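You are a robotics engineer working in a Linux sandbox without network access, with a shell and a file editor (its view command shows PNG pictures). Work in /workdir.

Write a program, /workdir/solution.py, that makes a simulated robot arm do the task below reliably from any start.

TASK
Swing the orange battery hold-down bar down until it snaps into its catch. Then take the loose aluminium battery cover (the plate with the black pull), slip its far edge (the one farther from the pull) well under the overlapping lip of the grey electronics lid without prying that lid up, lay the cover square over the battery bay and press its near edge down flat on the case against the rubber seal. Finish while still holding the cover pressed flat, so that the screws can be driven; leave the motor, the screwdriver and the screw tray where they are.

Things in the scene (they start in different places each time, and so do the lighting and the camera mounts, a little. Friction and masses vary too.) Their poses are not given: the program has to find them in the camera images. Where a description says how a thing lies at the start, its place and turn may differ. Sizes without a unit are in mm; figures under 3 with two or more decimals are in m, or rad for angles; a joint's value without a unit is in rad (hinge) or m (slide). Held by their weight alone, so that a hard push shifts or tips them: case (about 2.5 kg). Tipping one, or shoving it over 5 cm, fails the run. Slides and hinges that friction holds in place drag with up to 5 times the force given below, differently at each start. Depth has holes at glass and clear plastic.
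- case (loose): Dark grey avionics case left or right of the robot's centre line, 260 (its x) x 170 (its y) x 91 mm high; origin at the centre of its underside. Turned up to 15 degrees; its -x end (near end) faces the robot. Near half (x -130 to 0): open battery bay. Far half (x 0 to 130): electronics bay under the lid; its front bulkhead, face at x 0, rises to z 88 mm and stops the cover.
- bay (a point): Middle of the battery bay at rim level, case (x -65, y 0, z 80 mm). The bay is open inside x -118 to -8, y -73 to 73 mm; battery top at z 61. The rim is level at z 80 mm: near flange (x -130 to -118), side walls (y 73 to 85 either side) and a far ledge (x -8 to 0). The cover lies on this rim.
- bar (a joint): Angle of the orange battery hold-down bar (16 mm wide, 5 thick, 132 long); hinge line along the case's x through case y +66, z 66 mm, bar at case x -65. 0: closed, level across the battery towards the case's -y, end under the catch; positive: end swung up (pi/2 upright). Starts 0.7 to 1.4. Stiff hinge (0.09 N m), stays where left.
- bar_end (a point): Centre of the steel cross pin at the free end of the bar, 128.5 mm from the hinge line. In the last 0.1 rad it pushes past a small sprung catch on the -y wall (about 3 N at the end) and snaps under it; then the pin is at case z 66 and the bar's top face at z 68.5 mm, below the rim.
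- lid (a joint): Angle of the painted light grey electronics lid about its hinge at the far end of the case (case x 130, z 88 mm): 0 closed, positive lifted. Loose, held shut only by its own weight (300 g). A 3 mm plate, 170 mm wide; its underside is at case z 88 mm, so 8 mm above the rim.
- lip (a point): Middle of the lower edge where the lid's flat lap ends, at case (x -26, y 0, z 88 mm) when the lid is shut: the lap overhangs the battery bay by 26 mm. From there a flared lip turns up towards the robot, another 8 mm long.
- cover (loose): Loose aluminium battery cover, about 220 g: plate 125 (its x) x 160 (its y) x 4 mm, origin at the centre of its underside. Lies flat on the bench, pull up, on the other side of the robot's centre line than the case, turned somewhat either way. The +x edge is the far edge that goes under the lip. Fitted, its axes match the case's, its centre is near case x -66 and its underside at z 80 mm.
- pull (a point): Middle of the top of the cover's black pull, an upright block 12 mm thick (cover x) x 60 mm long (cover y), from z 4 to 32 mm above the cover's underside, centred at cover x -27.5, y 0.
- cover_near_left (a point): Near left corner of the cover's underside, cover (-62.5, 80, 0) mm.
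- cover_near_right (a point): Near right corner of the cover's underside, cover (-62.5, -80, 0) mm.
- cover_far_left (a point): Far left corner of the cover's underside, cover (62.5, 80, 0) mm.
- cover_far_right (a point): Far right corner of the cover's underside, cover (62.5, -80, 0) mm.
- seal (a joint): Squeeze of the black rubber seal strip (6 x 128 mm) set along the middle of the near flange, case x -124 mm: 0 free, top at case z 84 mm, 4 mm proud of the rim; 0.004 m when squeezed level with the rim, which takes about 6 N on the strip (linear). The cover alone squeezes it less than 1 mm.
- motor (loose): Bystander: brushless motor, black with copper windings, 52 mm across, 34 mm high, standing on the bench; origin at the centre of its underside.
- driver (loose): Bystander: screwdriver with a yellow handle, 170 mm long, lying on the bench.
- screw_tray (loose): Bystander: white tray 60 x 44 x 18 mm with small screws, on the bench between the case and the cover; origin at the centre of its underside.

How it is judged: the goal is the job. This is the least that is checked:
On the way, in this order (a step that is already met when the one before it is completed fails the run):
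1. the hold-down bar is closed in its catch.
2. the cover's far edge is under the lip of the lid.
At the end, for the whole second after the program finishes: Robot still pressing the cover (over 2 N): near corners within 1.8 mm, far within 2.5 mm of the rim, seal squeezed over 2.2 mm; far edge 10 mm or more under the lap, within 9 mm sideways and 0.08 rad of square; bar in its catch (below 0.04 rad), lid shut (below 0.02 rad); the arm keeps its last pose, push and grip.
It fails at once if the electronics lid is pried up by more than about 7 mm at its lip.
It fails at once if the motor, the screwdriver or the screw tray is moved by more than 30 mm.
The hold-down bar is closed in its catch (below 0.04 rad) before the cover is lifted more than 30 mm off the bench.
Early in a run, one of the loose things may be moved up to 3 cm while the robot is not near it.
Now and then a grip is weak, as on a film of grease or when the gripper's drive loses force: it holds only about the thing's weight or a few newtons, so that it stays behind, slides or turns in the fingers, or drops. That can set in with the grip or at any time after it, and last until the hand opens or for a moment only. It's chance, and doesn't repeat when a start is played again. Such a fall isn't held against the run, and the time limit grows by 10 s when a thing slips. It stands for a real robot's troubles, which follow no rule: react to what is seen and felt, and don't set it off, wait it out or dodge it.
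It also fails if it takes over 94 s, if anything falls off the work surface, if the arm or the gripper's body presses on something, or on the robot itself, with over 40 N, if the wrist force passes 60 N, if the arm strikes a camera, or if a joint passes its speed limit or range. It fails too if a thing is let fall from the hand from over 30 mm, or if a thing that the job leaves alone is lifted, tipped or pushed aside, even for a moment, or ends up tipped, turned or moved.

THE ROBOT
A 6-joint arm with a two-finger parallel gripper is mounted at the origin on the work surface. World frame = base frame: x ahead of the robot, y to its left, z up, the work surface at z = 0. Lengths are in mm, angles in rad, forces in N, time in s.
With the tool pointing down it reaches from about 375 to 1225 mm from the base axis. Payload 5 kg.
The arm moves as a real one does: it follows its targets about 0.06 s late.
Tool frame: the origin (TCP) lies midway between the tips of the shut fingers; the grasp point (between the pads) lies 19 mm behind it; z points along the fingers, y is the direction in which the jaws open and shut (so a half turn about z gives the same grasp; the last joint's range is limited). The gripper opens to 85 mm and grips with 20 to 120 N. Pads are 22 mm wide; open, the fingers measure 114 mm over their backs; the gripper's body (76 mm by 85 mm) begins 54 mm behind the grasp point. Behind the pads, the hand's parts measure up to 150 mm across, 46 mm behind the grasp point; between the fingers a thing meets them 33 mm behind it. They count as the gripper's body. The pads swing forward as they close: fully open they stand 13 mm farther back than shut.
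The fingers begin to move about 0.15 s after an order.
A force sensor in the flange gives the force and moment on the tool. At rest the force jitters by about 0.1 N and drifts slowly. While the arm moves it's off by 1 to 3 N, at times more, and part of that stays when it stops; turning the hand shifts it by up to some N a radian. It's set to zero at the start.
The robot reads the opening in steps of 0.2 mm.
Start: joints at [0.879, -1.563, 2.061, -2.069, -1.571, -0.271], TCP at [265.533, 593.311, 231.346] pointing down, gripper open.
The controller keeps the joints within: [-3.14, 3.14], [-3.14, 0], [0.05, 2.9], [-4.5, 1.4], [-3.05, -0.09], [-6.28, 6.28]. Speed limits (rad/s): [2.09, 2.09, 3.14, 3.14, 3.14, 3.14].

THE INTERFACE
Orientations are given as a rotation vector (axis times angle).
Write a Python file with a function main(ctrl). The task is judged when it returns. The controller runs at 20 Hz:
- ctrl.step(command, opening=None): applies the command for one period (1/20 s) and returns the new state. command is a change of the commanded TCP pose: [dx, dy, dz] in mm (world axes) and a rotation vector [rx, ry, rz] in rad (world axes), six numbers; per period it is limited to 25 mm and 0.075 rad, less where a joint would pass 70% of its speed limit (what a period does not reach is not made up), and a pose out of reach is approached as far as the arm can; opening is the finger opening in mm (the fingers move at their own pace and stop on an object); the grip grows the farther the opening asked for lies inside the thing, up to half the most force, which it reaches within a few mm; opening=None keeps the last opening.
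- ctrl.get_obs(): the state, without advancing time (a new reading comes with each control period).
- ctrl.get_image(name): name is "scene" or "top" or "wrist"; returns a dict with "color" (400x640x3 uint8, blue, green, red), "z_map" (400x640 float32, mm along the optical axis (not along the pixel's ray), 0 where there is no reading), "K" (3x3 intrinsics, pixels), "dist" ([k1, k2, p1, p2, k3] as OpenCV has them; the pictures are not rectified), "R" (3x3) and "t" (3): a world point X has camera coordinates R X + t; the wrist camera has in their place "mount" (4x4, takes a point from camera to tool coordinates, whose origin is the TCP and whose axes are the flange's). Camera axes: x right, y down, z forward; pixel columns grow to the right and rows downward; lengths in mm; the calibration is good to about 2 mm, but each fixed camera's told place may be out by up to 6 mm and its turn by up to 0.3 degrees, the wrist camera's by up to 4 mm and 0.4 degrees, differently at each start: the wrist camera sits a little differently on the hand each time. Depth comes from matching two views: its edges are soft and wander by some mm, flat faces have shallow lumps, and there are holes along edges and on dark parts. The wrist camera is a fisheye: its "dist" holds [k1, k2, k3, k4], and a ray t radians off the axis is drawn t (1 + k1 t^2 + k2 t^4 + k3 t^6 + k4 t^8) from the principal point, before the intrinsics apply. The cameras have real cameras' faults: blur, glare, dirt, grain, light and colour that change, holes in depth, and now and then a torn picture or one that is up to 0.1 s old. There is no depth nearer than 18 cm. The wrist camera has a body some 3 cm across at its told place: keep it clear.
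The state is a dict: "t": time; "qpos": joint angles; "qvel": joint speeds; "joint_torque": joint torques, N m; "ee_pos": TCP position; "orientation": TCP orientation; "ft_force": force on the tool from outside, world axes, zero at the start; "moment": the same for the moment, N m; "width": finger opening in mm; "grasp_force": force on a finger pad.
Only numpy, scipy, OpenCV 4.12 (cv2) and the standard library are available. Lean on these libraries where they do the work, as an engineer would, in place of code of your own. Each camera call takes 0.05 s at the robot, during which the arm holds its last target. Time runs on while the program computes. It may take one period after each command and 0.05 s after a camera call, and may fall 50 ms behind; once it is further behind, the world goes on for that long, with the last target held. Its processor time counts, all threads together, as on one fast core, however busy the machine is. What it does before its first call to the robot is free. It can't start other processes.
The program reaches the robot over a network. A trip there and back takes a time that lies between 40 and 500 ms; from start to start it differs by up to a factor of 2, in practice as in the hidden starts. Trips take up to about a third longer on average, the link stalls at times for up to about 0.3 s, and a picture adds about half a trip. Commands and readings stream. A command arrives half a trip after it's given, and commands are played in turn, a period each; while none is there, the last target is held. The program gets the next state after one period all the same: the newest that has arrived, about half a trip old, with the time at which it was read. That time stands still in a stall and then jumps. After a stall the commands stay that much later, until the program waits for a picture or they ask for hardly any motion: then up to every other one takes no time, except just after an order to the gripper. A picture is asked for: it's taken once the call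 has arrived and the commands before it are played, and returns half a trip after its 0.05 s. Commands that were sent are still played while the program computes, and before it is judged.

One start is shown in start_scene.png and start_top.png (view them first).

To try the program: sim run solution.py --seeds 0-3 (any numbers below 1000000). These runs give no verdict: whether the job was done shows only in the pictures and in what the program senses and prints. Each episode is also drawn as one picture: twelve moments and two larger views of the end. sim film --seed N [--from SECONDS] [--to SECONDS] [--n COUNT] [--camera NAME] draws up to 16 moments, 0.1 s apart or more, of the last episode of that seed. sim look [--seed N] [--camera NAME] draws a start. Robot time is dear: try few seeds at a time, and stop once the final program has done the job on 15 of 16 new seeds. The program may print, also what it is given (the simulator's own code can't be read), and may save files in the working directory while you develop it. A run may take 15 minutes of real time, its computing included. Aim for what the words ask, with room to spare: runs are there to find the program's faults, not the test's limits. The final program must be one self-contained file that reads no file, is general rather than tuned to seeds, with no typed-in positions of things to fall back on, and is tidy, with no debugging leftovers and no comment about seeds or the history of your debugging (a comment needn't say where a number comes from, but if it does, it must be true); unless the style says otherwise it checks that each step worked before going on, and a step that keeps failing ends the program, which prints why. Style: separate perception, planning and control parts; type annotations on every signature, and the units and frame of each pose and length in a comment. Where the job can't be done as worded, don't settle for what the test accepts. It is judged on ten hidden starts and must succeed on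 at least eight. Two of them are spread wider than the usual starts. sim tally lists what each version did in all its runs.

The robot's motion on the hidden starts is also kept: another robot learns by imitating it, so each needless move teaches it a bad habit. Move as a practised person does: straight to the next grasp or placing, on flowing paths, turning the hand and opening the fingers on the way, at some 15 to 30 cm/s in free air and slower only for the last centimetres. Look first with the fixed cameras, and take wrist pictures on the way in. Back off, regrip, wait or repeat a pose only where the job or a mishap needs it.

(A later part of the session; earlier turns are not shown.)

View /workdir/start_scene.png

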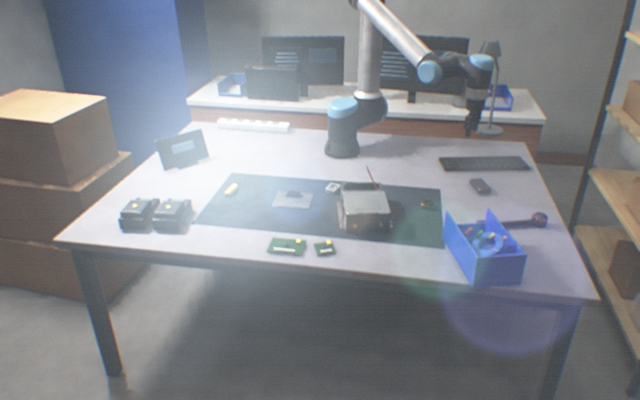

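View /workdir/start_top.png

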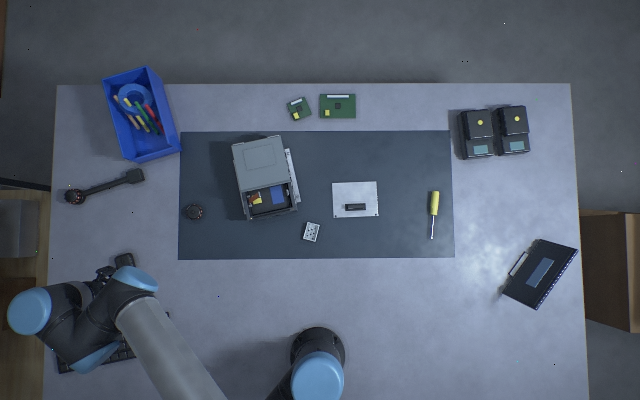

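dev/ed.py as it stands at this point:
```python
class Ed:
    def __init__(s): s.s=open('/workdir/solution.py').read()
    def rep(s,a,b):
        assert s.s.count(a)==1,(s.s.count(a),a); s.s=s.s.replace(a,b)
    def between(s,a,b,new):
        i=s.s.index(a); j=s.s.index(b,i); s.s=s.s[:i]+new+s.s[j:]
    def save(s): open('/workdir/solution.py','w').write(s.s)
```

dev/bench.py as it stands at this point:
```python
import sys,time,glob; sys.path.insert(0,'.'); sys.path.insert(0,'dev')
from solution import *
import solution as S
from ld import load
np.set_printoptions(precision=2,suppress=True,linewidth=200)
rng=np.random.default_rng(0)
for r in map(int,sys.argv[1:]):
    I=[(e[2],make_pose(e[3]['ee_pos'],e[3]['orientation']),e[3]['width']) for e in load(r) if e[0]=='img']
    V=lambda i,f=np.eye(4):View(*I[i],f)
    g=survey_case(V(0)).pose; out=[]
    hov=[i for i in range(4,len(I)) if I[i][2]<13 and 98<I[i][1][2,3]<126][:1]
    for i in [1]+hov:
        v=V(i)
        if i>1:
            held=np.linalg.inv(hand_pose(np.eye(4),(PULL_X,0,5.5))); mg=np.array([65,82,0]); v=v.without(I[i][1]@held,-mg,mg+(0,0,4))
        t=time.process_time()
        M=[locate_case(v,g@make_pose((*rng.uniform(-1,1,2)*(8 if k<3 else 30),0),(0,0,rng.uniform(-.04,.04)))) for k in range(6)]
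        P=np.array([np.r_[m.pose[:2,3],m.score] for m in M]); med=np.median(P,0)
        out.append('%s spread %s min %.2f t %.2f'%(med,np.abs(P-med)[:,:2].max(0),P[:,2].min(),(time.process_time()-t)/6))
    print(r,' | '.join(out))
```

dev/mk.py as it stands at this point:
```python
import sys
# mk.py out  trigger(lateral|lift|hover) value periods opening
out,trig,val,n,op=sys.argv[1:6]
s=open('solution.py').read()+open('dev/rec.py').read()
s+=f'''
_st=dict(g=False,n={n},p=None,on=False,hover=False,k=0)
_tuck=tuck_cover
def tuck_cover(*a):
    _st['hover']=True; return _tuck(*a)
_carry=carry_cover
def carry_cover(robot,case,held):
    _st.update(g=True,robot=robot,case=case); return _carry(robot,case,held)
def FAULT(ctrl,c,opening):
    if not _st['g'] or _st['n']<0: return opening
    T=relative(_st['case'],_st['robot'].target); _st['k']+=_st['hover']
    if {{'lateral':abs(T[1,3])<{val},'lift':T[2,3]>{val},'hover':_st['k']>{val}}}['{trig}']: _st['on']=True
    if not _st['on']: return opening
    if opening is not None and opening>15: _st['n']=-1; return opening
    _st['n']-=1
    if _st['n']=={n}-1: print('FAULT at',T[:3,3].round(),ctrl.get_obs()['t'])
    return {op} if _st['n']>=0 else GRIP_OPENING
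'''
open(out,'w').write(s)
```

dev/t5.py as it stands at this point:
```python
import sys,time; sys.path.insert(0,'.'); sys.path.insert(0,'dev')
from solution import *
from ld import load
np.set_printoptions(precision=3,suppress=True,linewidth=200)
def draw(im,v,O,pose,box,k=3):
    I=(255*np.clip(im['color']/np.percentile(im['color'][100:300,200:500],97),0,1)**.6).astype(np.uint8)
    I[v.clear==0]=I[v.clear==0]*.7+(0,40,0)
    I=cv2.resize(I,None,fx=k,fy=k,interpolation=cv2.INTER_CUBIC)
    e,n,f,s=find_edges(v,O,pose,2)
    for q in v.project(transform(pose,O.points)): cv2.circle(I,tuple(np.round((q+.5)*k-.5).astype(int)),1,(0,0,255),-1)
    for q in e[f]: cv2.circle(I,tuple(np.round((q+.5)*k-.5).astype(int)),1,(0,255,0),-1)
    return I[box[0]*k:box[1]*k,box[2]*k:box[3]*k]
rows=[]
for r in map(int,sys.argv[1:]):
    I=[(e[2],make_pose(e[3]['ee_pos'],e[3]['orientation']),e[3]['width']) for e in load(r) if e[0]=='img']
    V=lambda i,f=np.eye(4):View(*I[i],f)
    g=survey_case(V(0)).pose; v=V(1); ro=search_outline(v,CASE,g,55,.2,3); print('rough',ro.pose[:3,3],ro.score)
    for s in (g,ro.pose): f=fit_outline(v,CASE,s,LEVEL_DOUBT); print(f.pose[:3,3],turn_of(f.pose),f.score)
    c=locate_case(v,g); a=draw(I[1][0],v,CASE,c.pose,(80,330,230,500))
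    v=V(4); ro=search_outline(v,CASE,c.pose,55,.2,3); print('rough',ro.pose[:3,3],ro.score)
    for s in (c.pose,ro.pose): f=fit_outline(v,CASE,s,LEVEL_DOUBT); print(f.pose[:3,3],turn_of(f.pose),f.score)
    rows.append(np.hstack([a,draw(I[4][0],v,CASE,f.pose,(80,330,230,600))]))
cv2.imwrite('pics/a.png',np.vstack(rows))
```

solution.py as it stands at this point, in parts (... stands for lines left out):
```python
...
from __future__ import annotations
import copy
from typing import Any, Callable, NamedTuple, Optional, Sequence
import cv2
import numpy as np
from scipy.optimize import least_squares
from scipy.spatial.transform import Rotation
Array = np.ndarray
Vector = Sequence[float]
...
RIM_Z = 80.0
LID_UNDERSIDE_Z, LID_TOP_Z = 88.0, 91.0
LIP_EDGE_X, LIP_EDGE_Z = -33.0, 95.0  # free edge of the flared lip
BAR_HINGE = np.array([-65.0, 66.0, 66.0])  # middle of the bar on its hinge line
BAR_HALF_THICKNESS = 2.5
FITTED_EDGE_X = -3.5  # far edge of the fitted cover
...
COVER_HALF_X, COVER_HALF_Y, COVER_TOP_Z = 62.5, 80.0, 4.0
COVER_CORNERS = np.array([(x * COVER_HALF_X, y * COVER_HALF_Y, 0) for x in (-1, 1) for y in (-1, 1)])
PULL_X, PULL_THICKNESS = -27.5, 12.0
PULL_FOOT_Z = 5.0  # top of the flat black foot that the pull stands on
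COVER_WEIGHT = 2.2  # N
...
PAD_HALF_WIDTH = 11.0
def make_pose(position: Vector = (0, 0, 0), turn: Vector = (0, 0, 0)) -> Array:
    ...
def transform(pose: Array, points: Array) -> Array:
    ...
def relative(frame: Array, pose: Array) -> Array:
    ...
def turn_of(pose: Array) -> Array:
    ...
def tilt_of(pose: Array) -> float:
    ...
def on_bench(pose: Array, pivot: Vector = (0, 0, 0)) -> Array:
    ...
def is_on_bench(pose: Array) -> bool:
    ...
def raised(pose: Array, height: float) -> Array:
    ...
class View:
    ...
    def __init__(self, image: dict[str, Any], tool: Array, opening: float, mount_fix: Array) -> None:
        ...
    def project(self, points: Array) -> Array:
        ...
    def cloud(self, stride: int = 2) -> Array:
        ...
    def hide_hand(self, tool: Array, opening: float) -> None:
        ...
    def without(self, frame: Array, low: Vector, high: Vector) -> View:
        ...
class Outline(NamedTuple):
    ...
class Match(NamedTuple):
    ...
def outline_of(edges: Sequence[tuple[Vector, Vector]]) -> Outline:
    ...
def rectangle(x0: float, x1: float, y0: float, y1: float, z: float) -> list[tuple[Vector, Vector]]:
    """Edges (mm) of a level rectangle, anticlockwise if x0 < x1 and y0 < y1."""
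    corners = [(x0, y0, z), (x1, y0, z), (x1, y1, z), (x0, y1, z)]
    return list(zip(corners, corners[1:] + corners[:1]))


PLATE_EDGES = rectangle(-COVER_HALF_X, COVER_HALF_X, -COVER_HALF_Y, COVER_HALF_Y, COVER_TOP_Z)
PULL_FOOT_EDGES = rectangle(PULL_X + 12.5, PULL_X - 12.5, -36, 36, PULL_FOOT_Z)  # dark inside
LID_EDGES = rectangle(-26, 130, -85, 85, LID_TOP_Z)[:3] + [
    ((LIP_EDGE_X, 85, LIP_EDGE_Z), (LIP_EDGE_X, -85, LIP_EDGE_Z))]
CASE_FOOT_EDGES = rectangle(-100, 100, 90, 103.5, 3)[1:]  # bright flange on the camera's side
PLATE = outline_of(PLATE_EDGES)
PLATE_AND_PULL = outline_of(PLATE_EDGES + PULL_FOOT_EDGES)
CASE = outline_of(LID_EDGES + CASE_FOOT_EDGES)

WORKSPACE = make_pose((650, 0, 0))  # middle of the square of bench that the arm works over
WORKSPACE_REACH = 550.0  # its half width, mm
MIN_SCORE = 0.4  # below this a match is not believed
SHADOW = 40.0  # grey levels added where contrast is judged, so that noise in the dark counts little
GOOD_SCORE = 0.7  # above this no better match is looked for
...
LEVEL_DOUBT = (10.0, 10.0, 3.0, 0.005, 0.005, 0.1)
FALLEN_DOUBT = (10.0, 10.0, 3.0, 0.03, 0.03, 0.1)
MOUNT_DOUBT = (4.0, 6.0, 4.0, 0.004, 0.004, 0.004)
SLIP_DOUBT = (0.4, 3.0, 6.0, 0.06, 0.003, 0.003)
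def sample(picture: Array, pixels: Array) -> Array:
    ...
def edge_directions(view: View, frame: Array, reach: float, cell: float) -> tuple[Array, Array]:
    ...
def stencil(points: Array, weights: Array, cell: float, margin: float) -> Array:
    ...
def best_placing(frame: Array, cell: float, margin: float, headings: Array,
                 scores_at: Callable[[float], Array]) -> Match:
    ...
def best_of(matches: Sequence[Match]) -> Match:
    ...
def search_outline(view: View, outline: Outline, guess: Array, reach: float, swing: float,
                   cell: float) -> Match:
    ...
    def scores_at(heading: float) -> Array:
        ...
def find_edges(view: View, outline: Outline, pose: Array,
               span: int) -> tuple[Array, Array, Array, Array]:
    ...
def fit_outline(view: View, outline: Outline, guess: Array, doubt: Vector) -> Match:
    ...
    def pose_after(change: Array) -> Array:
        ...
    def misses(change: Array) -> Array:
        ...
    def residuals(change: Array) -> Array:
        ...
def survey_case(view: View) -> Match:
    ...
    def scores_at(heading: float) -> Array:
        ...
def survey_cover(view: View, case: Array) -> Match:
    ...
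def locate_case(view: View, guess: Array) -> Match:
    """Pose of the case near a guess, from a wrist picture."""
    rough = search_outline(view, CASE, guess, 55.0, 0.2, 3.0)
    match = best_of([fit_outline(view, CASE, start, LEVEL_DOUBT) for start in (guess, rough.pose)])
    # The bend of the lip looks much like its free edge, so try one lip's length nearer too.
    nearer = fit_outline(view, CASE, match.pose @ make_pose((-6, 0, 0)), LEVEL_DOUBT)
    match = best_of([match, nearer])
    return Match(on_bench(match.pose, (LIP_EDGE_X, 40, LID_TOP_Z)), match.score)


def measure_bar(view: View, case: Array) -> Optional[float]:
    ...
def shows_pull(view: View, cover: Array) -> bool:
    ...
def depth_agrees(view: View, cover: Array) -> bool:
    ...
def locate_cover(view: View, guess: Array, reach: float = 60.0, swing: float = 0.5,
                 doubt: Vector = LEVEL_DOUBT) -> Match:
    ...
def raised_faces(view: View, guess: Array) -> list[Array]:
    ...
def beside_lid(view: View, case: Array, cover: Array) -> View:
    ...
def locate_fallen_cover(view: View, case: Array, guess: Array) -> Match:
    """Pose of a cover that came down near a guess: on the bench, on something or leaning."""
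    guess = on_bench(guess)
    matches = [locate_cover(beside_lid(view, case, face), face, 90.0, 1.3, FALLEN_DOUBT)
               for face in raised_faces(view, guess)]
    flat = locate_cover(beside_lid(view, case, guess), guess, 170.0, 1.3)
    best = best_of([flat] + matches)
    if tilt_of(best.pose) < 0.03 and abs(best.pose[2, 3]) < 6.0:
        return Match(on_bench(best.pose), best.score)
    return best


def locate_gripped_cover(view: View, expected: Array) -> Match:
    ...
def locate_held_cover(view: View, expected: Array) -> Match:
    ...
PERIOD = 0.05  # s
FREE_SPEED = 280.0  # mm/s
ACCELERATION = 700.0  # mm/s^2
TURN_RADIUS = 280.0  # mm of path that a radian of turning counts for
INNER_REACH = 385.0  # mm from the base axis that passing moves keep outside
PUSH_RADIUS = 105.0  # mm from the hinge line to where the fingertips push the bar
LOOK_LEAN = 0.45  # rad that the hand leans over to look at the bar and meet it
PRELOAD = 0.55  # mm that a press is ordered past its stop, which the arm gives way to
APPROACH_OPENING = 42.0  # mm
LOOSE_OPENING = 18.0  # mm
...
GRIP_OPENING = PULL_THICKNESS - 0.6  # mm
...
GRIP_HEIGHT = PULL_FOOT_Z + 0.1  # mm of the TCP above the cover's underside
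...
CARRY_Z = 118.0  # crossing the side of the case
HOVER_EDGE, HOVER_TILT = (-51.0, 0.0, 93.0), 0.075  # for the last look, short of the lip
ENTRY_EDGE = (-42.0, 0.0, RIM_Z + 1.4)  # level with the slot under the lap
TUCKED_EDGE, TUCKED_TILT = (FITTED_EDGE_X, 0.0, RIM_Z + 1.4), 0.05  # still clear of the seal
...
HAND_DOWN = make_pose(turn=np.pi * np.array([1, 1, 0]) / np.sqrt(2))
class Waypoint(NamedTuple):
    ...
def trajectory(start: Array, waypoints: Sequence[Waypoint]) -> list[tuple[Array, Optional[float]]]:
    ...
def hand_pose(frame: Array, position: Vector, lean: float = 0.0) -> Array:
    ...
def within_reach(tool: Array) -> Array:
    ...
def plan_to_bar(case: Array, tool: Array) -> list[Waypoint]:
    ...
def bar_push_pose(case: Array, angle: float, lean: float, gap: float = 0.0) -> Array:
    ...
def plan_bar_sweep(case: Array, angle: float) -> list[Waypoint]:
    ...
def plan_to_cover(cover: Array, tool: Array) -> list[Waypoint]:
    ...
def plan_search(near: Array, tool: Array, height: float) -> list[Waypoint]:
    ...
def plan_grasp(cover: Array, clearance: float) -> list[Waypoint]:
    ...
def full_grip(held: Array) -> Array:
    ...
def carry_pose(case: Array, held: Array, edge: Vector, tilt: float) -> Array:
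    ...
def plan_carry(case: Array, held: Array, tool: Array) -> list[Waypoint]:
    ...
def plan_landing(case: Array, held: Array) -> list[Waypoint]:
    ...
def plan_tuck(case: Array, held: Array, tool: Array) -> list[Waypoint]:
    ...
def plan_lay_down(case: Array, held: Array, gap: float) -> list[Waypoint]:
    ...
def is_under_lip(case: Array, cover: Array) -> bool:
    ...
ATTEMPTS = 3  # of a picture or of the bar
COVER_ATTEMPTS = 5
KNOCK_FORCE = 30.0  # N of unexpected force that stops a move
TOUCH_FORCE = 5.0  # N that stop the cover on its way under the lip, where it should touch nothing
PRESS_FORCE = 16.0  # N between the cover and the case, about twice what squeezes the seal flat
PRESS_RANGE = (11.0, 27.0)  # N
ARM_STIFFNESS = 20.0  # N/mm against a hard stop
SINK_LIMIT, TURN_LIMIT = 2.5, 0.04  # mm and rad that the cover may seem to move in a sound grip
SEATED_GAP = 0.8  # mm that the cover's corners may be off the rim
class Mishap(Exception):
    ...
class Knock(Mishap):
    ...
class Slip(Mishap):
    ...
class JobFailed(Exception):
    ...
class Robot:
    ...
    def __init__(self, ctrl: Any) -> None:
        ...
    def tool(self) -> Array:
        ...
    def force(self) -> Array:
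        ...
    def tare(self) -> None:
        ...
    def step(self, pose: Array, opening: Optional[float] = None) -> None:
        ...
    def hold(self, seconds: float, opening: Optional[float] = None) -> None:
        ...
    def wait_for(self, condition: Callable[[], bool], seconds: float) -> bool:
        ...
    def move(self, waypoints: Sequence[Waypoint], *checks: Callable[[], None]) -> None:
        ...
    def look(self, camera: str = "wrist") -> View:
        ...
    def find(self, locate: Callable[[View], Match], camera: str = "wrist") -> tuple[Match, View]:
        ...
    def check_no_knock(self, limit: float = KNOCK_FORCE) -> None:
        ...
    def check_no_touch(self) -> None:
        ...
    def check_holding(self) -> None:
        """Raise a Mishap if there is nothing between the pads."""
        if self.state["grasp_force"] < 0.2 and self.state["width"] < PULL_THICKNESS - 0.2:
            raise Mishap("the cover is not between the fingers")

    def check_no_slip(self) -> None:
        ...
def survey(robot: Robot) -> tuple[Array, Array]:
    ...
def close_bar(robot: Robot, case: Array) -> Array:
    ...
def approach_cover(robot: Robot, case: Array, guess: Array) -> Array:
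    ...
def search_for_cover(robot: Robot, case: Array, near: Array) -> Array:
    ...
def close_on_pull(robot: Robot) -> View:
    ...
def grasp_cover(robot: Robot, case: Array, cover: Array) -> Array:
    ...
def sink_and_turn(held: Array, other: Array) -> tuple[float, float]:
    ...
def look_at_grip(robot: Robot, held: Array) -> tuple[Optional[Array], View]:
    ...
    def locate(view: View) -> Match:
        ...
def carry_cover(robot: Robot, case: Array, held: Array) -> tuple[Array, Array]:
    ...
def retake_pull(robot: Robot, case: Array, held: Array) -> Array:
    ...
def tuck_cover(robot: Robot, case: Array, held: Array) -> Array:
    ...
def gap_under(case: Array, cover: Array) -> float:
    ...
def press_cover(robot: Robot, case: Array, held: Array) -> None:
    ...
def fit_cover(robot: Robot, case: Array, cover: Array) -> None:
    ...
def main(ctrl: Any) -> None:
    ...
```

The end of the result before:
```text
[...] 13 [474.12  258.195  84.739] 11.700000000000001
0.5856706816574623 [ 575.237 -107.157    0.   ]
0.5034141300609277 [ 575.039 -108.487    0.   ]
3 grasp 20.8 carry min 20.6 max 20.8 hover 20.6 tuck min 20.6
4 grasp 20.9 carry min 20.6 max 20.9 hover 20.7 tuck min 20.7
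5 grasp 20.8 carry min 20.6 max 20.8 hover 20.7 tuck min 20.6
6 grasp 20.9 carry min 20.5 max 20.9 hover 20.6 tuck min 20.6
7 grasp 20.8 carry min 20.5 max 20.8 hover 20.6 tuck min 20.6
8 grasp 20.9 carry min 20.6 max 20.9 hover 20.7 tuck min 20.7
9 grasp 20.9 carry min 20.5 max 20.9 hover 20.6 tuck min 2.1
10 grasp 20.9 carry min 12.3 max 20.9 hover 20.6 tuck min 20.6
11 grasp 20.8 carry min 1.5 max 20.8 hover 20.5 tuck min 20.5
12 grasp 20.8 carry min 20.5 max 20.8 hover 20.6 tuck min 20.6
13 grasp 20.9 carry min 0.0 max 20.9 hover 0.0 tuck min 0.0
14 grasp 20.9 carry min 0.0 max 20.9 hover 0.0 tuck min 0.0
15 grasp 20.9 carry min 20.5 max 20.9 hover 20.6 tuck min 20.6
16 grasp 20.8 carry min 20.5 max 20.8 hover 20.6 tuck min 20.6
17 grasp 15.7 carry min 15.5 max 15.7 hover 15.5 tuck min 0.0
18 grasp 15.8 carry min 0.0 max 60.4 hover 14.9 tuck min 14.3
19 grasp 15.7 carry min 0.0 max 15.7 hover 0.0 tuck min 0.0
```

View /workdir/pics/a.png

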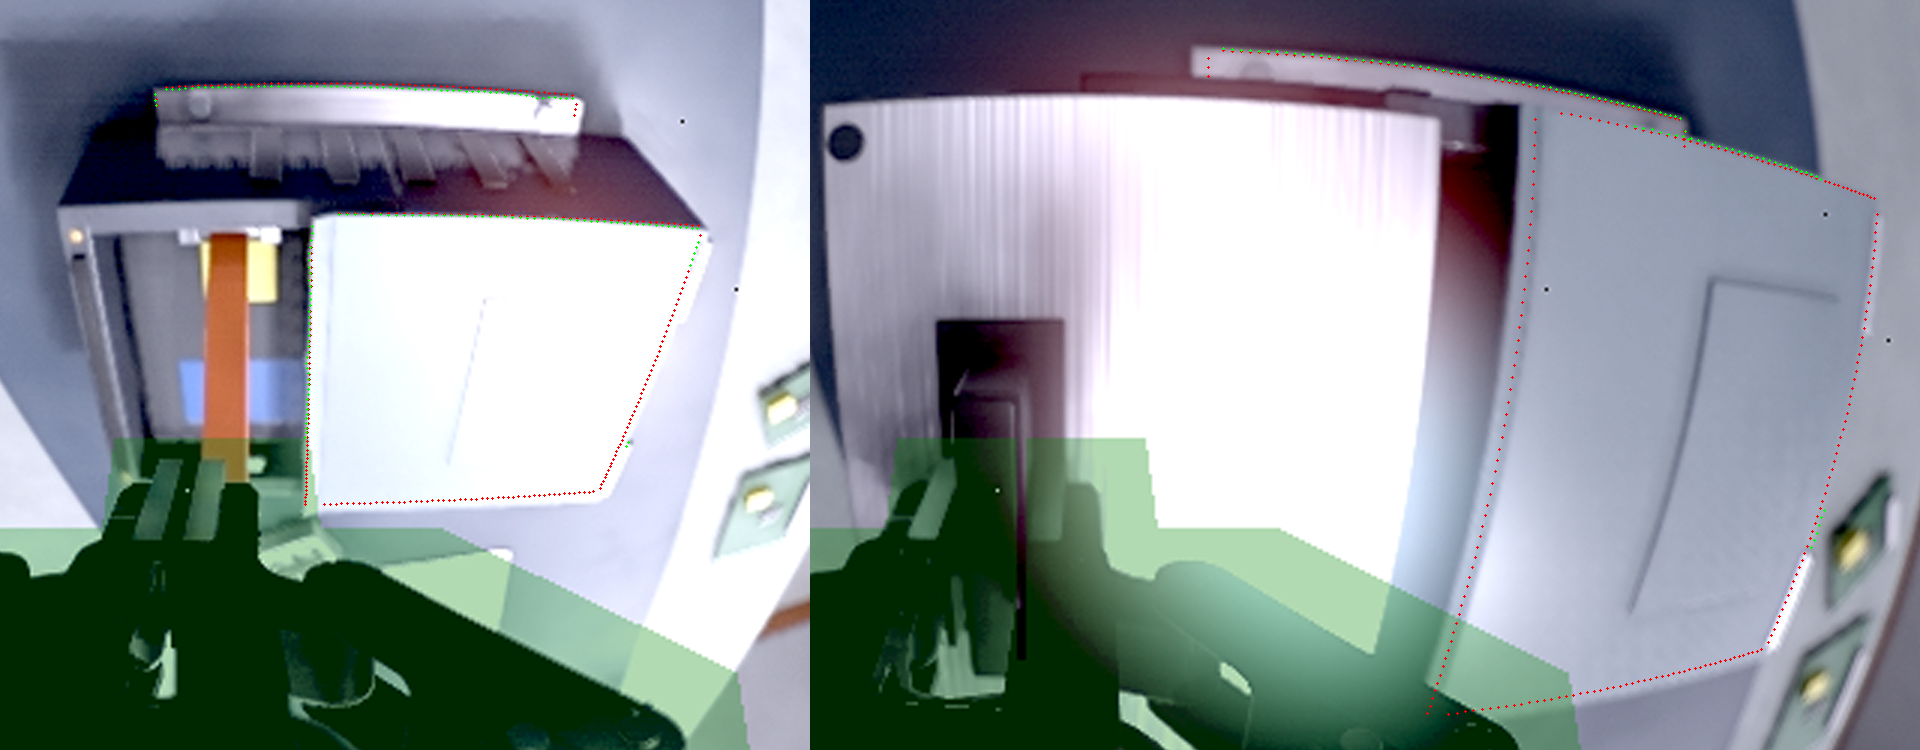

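```bash
cd /workdir; cat > dev/t7.py <<'E'
import sys; sys.path.insert(0,'dev'); sys.argv=sys.argv[:1]
exec(open('dev/t5.py').read().split('rows=[]')[0].replace('e[f]','e[f>0]'))
I=[(e[2],make_pose(e[3]['ee_pos'],e[3]['orientation']),e[3]['width']) for e in load(19) if e[0]=='img']
V=lambda i,f=np.eye(4):View(*I[i],f)
c=locate_case(V(1),survey_case(V(0)).pose); v=V(12); out=[]
for dx in (-4,-2,0,2,4,6):
    f=fit_outline(v,CASE,c.pose@make_pose((dx,0,0)),LEVEL_DOUBT); e,n,k,s=find_edges(v,CASE,f.pose,2)
    print(dx,f.pose[:3,3],turn_of(f.pose),round(f.score,2),[(int((k[CASE.side==i]>0).sum()),round(float(k[CASE.side==i].mean()),2)) for i in range(7)])
    if dx in(-2,6): out.append(draw(I[12][0],v,CASE,f.pose,(80,330,330,600),4))
cv2.imwrite('pics/a.png',np.hstack(out))
E
python3 dev/t7.py
```

View /workdir/pics/a.png

```text
-4 [557.18  239.462   3.735] [-0.003 -0.006 -0.235] 0.62 [(33, 0.06), (20, 0.02), (29, 0.11), (41, 0.15), (2, 0.11), (65, 0.33), (3, 0.24)]
-2 [557.201 239.452   3.73 ] [-0.003 -0.006 -0.235] 0.62 [(33, 0.06), (20, 0.02), (29, 0.11), (41, 0.15), (2, 0.11), (65, 0.33), (3, 0.24)]
0 [557.212 239.448   3.721] [-0.003 -0.006 -0.235] 0.62 [(33, 0.06), (20, 0.02), (29, 0.11), (41, 0.15), (2, 0.11), (65, 0.33), (3, 0.24)]
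2 [557.209 239.447   3.715] [-0.003 -0.006 -0.235] 0.62 [(33, 0.06), (20, 0.02), (29, 0.11), (41, 0.15), (2, 0.11), (65, 0.33), (3, 0.24)]
4 [557.217 239.444   3.707] [-0.003 -0.006 -0.235] 0.62 [(33, 0.06), (20, 0.02), (29, 0.11), (41, 0.15), (2, 0.11), (65, 0.33), (3, 0.24)]
6 [557.239 239.435   3.693] [-0.003 -0.007 -0.235] 0.62 [(33, 0.06), (20, 0.02), (29, 0.11), (41, 0.15), (2, 0.11), (65, 0.33), (3, 0.24)]
```

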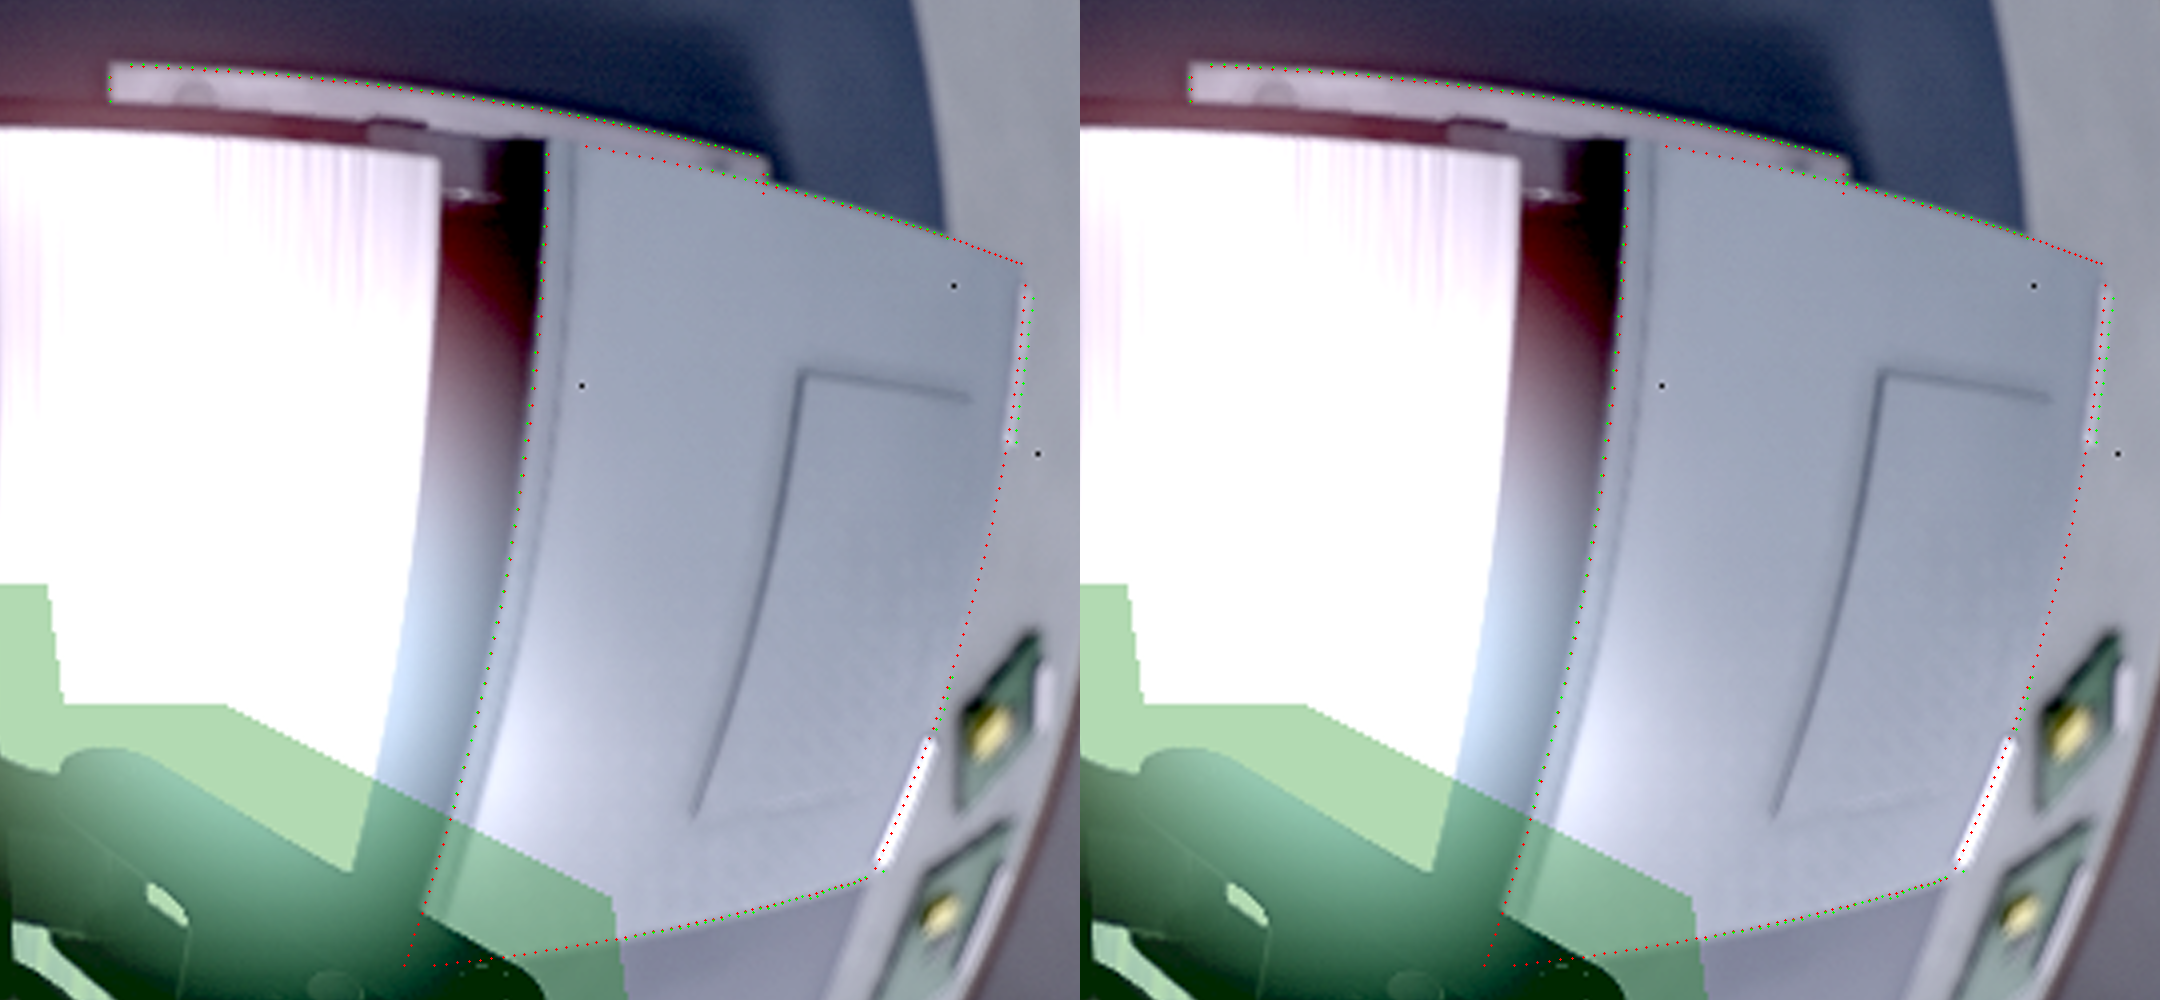

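```bash
cd /workdir; python3 - <<'E'
import sys; sys.path.insert(0,'dev')
from ed import Ed
e=Ed()
e.between("LID_EDGES = rect","CASE_FOOT_EDGES =",'''LID_EDGES = [((-26, -85, LID_TOP_Z), (130, -85, LID_TOP_Z)),
             ((130, -42, LID_TOP_Z), (130, 42, LID_TOP_Z)),  # between the hinges
             ((130, 85, LID_TOP_Z), (-26, 85, LID_TOP_Z)),
             ((LIP_EDGE_X, 85, LIP_EDGE_Z), (LIP_EDGE_X, -85, LIP_EDGE_Z))]
''')
e.rep('''    # The bend of the lip looks much like its free edge, so try one lip's length nearer too.
''','''    # The bend of the lip looks much like its free edge: of two such lines, take the nearer.
''')
e.rep('''    match = best_of([match, nearer])
''','''    if nearer.score > 0.9 * match.score:
        match = nearer
''')
e.save()
E
(python3 dev/bench.py 0 1 2 3 4 5 & python3 dev/bench.py 6 7 8 9 10 & python3 dev/bench.py 11 12 13 14 & python3 dev/bench.py 15 16 17 19 & wait) | sort -n
python3 dev/mk.py dev/fb.py lateral 280 1 12.6; python3 dev/mk.py dev/fc.py lateral 130 6 13.5;  python3 dev/mk.py dev/fa.py lift 5.3 10 13.5
sim run dev/fb.py --seeds 14;  sim run dev/fc.py --seeds 16; sim run dev/fa.py --seeds 15
```

```text
0 [545.58 206.72   0.97] spread [0. 0.] min 0.97 t 0.24 | [544.4  205.93   0.81] spread [0.03 0.  ] min 0.81 t 0.22
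1 [ 530.65 -273.22    0.97] spread [0. 0.] min 0.97 t 0.23 | [ 529.69 -272.03    0.77] spread [0. 0.] min 0.77 t 0.17
2 [559.69 181.58   0.99] spread [0. 0.] min 0.99 t 0.18 | [557.82 180.84   0.84] spread [0.01 0.  ] min 0.84 t 0.18
3 [ 550.55 -138.26    1.  ] spread [0.   0.01] min 1.00 t 0.18 | [ 550.03 -138.63    0.75] spread [0. 0.] min 0.75 t 0.16
4 [593.13 192.91   0.9 ] spread [0. 0.] min 0.90 t 0.18 | [592.05 192.56   0.66] spread [0.02 0.  ] min 0.65 t 0.16
5 [628.94 125.66   0.89] spread [0. 0.] min 0.89 t 0.19 | [628.29 128.29   0.67] spread [0.01 0.  ] min 0.67 t 0.19
6 [ 501.87 -246.31    1.  ] spread [0.   0.01] min 1.00 t 0.21 | [ 501.09 -245.04    0.93] spread [0. 0.] min 0.93 t 0.21
7 [ 511.67 -201.95    1.  ] spread [0. 0.] min 1.00 t 0.20 | [ 510.1  -201.11    0.82] spread [0.02 0.  ] min 0.81 t 0.19
8 [532.36 214.51   0.98] spread [0.01 0.01] min 0.98 t 0.16 | [536.13 214.87   0.63] spread [0.01 0.  ] min 0.63 t 0.17
9 [613.49 -95.63   0.8 ] spread [0.01 0.  ] min 0.80 t 0.18 | [612.78 -96.34   0.74] spread [0. 0.] min 0.74 t 0.20
10 [605.04 206.61   0.94] spread [0.   0.02] min 0.94 t 0.19 | [604.02 208.15   0.65] spread [0.01 0.  ] min 0.65 t 0.20
11 [471.41 284.3    0.97] spread [0.01 0.02] min 0.97 t 0.18 | [469.64 286.07   0.89] spread [0. 0.] min 0.89 t 0.17
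12 [ 545.17 -293.47    0.88] spread [0. 0.] min 0.88 t 0.16 | [ 545.14 -293.27    0.73] spread [0. 0.] min 0.73 t 0.20
13 [ 525.76 -265.97    0.96] spread [0. 0.] min 0.96 t 0.24 | [ 523.56 -267.25    0.84] spread [0. 0.] min 0.84 t 0.21
14 [ 560.3  -158.08    0.96] spread [0.01 0.01] min 0.96 t 0.17 | [ 559.77 -157.73    0.77] spread [0. 0.] min 0.77 t 0.17
15 [ 545.18 -293.78    0.86] spread [0.   0.01] min 0.86 t 0.16 | [ 544.94 -293.16    0.73] spread [0.01 0.  ] min 0.73 t 0.18
16 [ 511.67 -201.95    1.  ] spread [0. 0.] min 1.00 t 0.17 | [ 510.16 -201.1     0.82] spread [0.07 0.  ] min 0.82 t 0.20
17 [ 545.21 -293.67    0.87] spread [0. 0.] min 0.87 t 0.19 | [ 545.33 -293.13    0.69] spread [0.01 0.  ] min 0.69 t 0.17
19 [556.74 239.93   0.88] spread [0.   0.02] min 0.88 t 0.20 | [556.43 239.97   0.69] spread [0.01 0.  ] min 0.69 t 0.20
seed 14: ran (25.33 s, 0.89 s of it while the program computed)
  peaks (forces smoothed over 0.04 s; joint_speed as a share of its limit): {'wrist_N': 16.41, 'joint_speed': 0.29}
  printed:
    log data/r020_25820.pkl
      survey_case 0.82 [ 562. -152.    0.] [0.  0.  0.2]
      survey_cover 0.73 [544.6 265.5   0. ] [0.    0.    0.524]
      locate_case 0.96 [ 560.3 -158.     0. ] [0.   0.   0.19]
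      measure_bar 1.2000663924919883
      locate_cover 0.99 [570.6 254.    2.1] [-0.006  0.     0.509]
      locate_gripped_cover 0.82  d [0.7 0.6 1.7] [-0.001  0.     0.   ]
    FAULT at [-57. 274. 101.] 13.9083
      locate_held_cover 0.63  d [  2.9  -0.1 -22.9] [-0.036  0.    -0.001]
    The cover has sunk 23 mm and turned 0.04 rad in the fingers.
      locate_held_cover 0.72  d [-0.  -0.1 -0.2] [0.019 0.    0.   ]
      locate_case 0.77 [ 558.9 -157.9    0. ] [0.    0.    0.189]
      locate_gripped_cover 0.90  d [ 0.  -0.9  0.7] [-0. -0.  0.]
    Cover fitted: far edge at case x -3.2 mm, -1.2 mm off centre, -0.3 mm above the rim, pressed with 14 N.
seed 14 drawn, picture: /workdir/pics/film_24_14.png
1 run
seed 16: ran (34.34 s, 1.0 s of it while the program computed)
  peaks (forces smoothed over 0.04 s; joint_speed as a share of its limit): {'wrist_N': 17.27, 'joint_speed': 0.37}
  printed:
    log data/r021_26733.pkl
      survey_case 0.87 [ 618. -176.    0.] [ 0.   0.  -0.1]
      survey_cover 0.74 [500. 240.   0.] [0.    0.    0.654]
      locate_case 0.83 [ 615.  -168.4    0. ] [ 0.     0.    -0.078]
      measure_bar 0.87854105553195
      locate_cover 1.00 [499.  224.3   3.2] [-0.005 -0.     0.642]
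      locate_gripped_cover 0.94  d [-0.8  1.1  3.7] [-0.002 -0.    -0.   ]
    FAULT at [-140.  128.  122.] 15.1917
    Fitting the cover: the cover is not between the fingers.
      locate_cover 0.00 [ 599.1 -139.2   85.4] [-0.023  0.011 -0.078]
      locate_cover 0.90 [395.8 -70.7  10.6] [ 0.087 -0.164  1.189]
      locate_cover 0.00 [ 609.5 -141.6   58.2] [-0.001 -0.016 -0.076]
      locate_cover 0.00 [ 605.8 -140.1   84.1] [-0.159 -0.007 -0.077]
      locate_cover 0.00 [ 602.2 -140.2   72.1] [-0.037 -0.216 -0.066]
      locate_cover 0.00 [394.1 -72.6  -4.8] [-0.001 -0.003  1.19 ]
      locate_fallen_cover 0.90 [395.8 -70.7  10.6] [ 0.087 -0.164  1.189]
      locate_held_cover 0.83  d [-0.6 -0.9 -0.2] [0.015 0.001 0.001]
      locate_held_cover 0.97  d [ 0.4 -0.1 -0.2] [-0.004 -0.001 -0.001]
      locate_case 0.71 [ 613.5 -168.5   -0. ] [ 0.     0.    -0.077]
      locate_gripped_cover 0.95  d [-0.2  0.2 -0.9] [-0.001  0.    -0.001]
    Cover fitted: far edge at case x -3.2 mm, 0.0 mm off centre, -0.3 mm above the rim, pressed with 16 N.
seed 16 drawn, picture: /workdir/pics/film_25_16.png
1 run
seed 15: ran (24.64 s, 0.7 s of it while the program computed)
  peaks (forces smoothed over 0.04 s; joint_speed as a share of its limit): {'wrist_N': 13.7, 'joint_speed': 0.31}
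  printed:
    log data/r022_27831.pkl
      survey_case 0.82 [562. 248.   0.] [ 0.    0.   -0.25]
      survey_cover 0.75 [ 563.  -119.6    0. ] [ 0.     0.    -0.071]
      locate_case 0.88 [556.7 239.9   0. ] [ 0.     0.    -0.231]
      measure_bar 1.1441475508971497
      locate_cover 0.78 [ 580.4 -108.3    3.4] [-0.003  0.001 -0.078]
      locate_gripped_cover 0.68  d [-3.7  1.3  2.9] [-0.001  0.001 -0.001]
    FAULT at [  75. -338.    5.] 10.825
    Fitting the cover: the cover is not between the fingers.
      locate_cover 0.63 [ 578.9 -108.     1.8] [-0.002  0.001 -0.077]
      locate_fallen_cover 0.63 [ 578.9 -108.     0. ] [ 0.     0.    -0.077]
      locate_gripped_cover 0.66  d [-0.   1.4  0.2] [-0.001  0.    -0.001]
      locate_held_cover 0.88  d [ 0.1 -0.2  2. ] [-0.031 -0.     0.001]
      locate_case 0.70 [559.8 239.3   0. ] [ 0.     0.    -0.234]
      locate_gripped_cover 0.99  d [-0.2  0.3 -0. ] [-0.001  0.     0.001]
    Cover fitted: far edge at case x -3.2 mm, 0.4 mm off centre, -0.0 mm above the rim, pressed with 15 N.
seed 15 drawn, picture: /workdir/pics/film_26_15.png
1 run
```

```bash
cd /workdir; python3 - <<'E'
import sys; sys.path.insert(0,'dev')
from ed import Ed
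e=Ed()
e.rep("face, 90.0, 1.3, FALLEN_DOUBT","face, 90.0, 2.0, FALLEN_DOUBT")
e.rep("guess, 170.0, 1.3)","guess, 170.0, 2.0)")
e.rep('self.state["width"] < PULL_THICKNESS - 0.2:','self.state["width"] < GRIP_OPENING + 0.2:')
e.save()
E
cat solution.py dev/rec.py > dev/run.py; sim run dev/run.py --seeds 20-27
```

```text
seed 20: ran (20.02 s, 0.66 s of it while the program computed)
  peaks (forces smoothed over 0.04 s; joint_speed as a share of its limit): {'wrist_N': 16.53, 'joint_speed': 0.29}
  printed:
    log data/r026_28759.pkl
      survey_case 0.84 [ 538. -224.    0.] [0.   0.   0.05]
      survey_cover 0.75 [496.9 156.8   0. ] [0.    0.    0.262]
      locate_case 1.00 [ 531.7 -219.     0. ] [0.    0.    0.017]
      measure_bar 0.9809370145154839
      locate_cover 1.00 [496.8 137.5   2.5] [-0.003  0.     0.295]
      locate_gripped_cover 0.93  d [-0.1  1.   2.5] [-0.001  0.001  0.001]
      locate_held_cover 0.91  d [ 0.1 -0.   0.2] [-0.012 -0.     0.   ]
      locate_case 0.65 [ 532.1 -217.8    0. ] [0.    0.    0.014]
      locate_gripped_cover 0.91  d [ 0.3 -0.1  1.2] [-0.001 -0.    -0.001]
    Cover fitted: far edge at case x -3.2 mm, -0.3 mm off centre, 0.0 mm above the rim, pressed with 17 N.
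seed 21: ran (18.62 s, 0.68 s of it while the program computed)
  peaks (forces smoothed over 0.04 s; joint_speed as a share of its limit): {'wrist_N': 16.99, 'joint_speed': 0.28}
  printed:
    log data/r023_28762.pkl
      survey_case 0.86 [602. 144.   0.] [ 0.   0.  -0.2]
      survey_cover 0.73 [540.5 -86.6   0. ] [ 0.     0.    -0.524]
      locate_case 0.96 [596.9 131.    0. ] [ 0.     0.    -0.202]
      measure_bar 1.437200068150076
      locate_cover 1.00 [ 553.6 -118.6    1.6] [-0.001  0.003 -0.548]
      locate_gripped_cover 0.97  d [0.2 0.1 2.1] [ 0.001 -0.002  0.003]
      locate_held_cover 0.85  d [ 0.2 -0.5 -0.8] [ 0.005 -0.     0.001]
      locate_case 0.73 [594.7 131.    0. ] [ 0.     0.    -0.213]
      locate_gripped_cover 0.90  d [-0.1  0.2 -1.1] [-0.     0.     0.001]
    Cover fitted: far edge at case x -3.2 mm, 0.3 mm off centre, 0.0 mm above the rim, pressed with 18 N.
seed 22: ran (20.07 s, 0.68 s of it while the program computed)
  peaks (forces smoothed over 0.04 s; joint_speed as a share of its limit): {'wrist_N': 17.86, 'joint_speed': 0.31}
  printed:
    log data/r024_28764.pkl
      survey_case 0.83 [ 522. -152.    0.] [0.  0.  0.1]
      survey_cover 0.78 [604.9 192.8   0. ] [0.    0.    0.262]
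      locate_case 1.00 [ 523.  -151.5    0. ] [0.   0.   0.09]
      measure_bar 1.0737405691691821
      locate_cover 1.00 [624.4 183.2  -0.2] [-0.     0.001  0.297]
      locate_gripped_cover 0.90  d [0.5 0.2 0.3] [ 0.001 -0.002  0.003]
      locate_held_cover 0.93  d [ 0.1 -0.1 -0.5] [-0.004 -0.     0.001]
      locate_case 0.86 [ 521.  -151.2    0. ] [0.    0.    0.082]
      locate_gripped_cover 0.94  d [-0.1  0.1 -0.9] [-0.     0.     0.001]
    Cover fitted: far edge at case x -3.3 mm, -0.0 mm off centre, -0.2 mm above the rim, pressed with 14 N.
seed 23: ran (19.2 s, 0.63 s of it while the program computed)
  peaks (forces smoothed over 0.04 s; joint_speed as a share of its limit): {'wrist_N': 15.18, 'joint_speed': 0.31}
  printed:
    log data/r025_28763.pkl
      survey_case 0.84 [562. 152.   0.] [ 0.   0.  -0.2]
      survey_cover 0.72 [ 586.6 -127.5    0. ] [ 0.     0.    -0.524]
      locate_case 0.84 [557.4 153.2   0. ] [ 0.     0.    -0.194]
      measure_bar 0.8364539885894412
      locate_cover 0.70 [ 598.3 -147.4    6.4] [-0.    -0.001 -0.55 ]
      locate_gripped_cover 0.76  d [0.9 0.4 6.1] [-0.    -0.002  0.   ]
      locate_held_cover 0.94  d [-0.2 -0.4 -0.7] [-0.011 -0.001 -0.   ]
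      locate_case 0.73 [555.  151.7   0. ] [ 0.     0.    -0.201]
      locate_gripped_cover 1.00  d [-0.7  0.3 -2.8] [-0. -0. -0.]
    Cover fitted: far edge at case x -3.2 mm, 0.3 mm off centre, -0.1 mm above the rim, pressed with 15 N.
seed 24: ran (19.32 s, 0.47 s of it while the program computed)
  peaks (forces smoothed over 0.04 s; joint_speed as a share of its limit): {'wrist_N': 17.42, 'joint_speed': 0.28}
  printed:
    log data/r027_29871.pkl
      survey_case 0.83 [ 562. -128.    0.] [0. 0. 0.]
      survey_cover 0.78 [605.  149.6   0. ] [ 0.     0.    -0.191]
      locate_case 0.93 [ 559.3 -132.8    0. ] [0.    0.    0.007]
      measure_bar 1.3590277621652997
      locate_cover 0.94 [598.  117.8   1.9] [-0.     0.    -0.186]
      locate_gripped_cover 0.87  d [-3.1 -0.6  1. ] [-0.001  0.001  0.005]
      locate_held_cover 0.97  d [-0.  -0.1 -0.6] [-0. -0.  0.]
      locate_case 0.74 [ 561.1 -133.9    0. ] [ 0.     0.    -0.003]
      locate_gripped_cover 0.95  d [ 0.   0.  -0.6] [ 0.    -0.     0.001]
    Cover fitted: far edge at case x -3.2 mm, -0.1 mm off centre, -0.0 mm above the rim, pressed with 16 N.
seed 25: ran (18.62 s, 0.54 s of it while the program computed)
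  peaks (forces smoothed over 0.04 s; joint_speed as a share of its limit): {'wrist_N': 14.41, 'joint_speed': 0.32}
  printed:
    log data/r028_29873.pkl
      survey_case 0.84 [522. 168.   0.] [ 0.    0.   -0.05]
      survey_cover 0.70 [ 567.8 -131.4    0. ] [0.    0.    0.714]
      locate_case 0.93 [522.4 161.3   0. ] [ 0.     0.    -0.064]
      measure_bar 1.0115015874978763
      locate_cover 0.99 [ 589.9 -149.4    2. ] [-0.007 -0.     0.686]
      locate_gripped_cover 0.95  d [-2.8  0.6  1.6] [-0.001  0.001  0.003]
      locate_held_cover 0.86  d [ 0.2 -0.1  1. ] [-0.019 -0.    -0.   ]
      locate_case 0.79 [524.4 161.2   0. ] [ 0.     0.    -0.069]
      locate_gripped_cover 0.89  d [-0.7  0.1 -2.3] [ 0. -0.  0.]
    Cover fitted: far edge at case x -3.2 mm, 0.1 mm off centre, -0.1 mm above the rim, pressed with 15 N.
seed 26: ran (18.52 s, 0.69 s of it while the program computed)
  peaks (forces smoothed over 0.04 s; joint_speed as a share of its limit): {'wrist_N': 15.29, 'joint_speed': 0.26}
  printed:
    log data/r029_29977.pkl
      survey_case 0.86 [554. 128.   0.] [0.  0.  0.1]
      survey_cover 0.76 [ 560. -198.    0.] [ 0.     0.    -0.464]
      locate_case 0.94 [553.  117.4   0. ] [0.    0.    0.113]
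      measure_bar 1.4378387890098807
      locate_cover 0.88 [ 582.4 -193.5    2. ] [-0.002  0.001 -0.463]
      locate_gripped_cover 0.71  d [-1.1  0.6  2.4] [ 0.     0.    -0.002]
      locate_held_cover 0.98  d [0.3 0.2 0.2] [-0.005 -0.    -0.001]
      locate_case 0.70 [552.8 118.    0. ] [0.    0.    0.108]
      locate_gripped_cover 0.92  d [ 0.2  0.2 -0.3] [-0.001  0.    -0.001]
    Cover fitted: far edge at case x -3.2 mm, 0.2 mm off centre, -0.2 mm above the rim, pressed with 15 N.
seed 27: ran (20.04 s, 0.7 s of it while the program computed)
  peaks (forces smoothed over 0.04 s; joint_speed as a share of its limit): {'wrist_N': 15.82, 'joint_speed': 0.29}
  printed:
    log data/r030_29981.pkl
      survey_case 0.82 [ 530. -248.    0.] [ 0.   0.  -0.1]
      survey_cover 0.75 [623.9 109.6   0. ] [ 0.     0.    -0.333]
      locate_case 0.98 [ 520.1 -238.5    0. ] [ 0.     0.    -0.084]
      measure_bar 1.3227393306105082
      locate_cover 0.96 [634.   87.2   0.5] [ 0.003 -0.001 -0.327]
      locate_gripped_cover 0.75  d [ 2.9 -0.1  1.2] [ 0.002 -0.002  0.001]
      locate_held_cover 0.84  d [-0.2 -0.2 -1.7] [ 0.006 -0.001  0.001]
      locate_case 0.71 [ 515.  -237.9    0. ] [ 0.     0.    -0.083]
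      locate_gripped_cover 0.98  d [-0.8  0.3 -2.2] [-0.001  0.     0.   ]
    Cover fitted: far edge at case x -3.3 mm, 0.1 mm off centre, -0.2 mm above the rim, pressed with 12 N.
seed 20 drawn, picture: /workdir/pics/film_34_20.png
seed 21 drawn, picture: /workdir/pics/film_34_21.png
seed 22 drawn, picture: /workdir/pics/film_34_22.png
seed 23 drawn, picture: /workdir/pics/film_34_23.png
seed 24 drawn, picture: /workdir/pics/film_34_24.png
seed 25 drawn, picture: /workdir/pics/film_34_25.png
seed 26 drawn, picture: /workdir/pics/film_34_26.png
seed 27 drawn, picture: /workdir/pics/film_34_27.png
8 run
```

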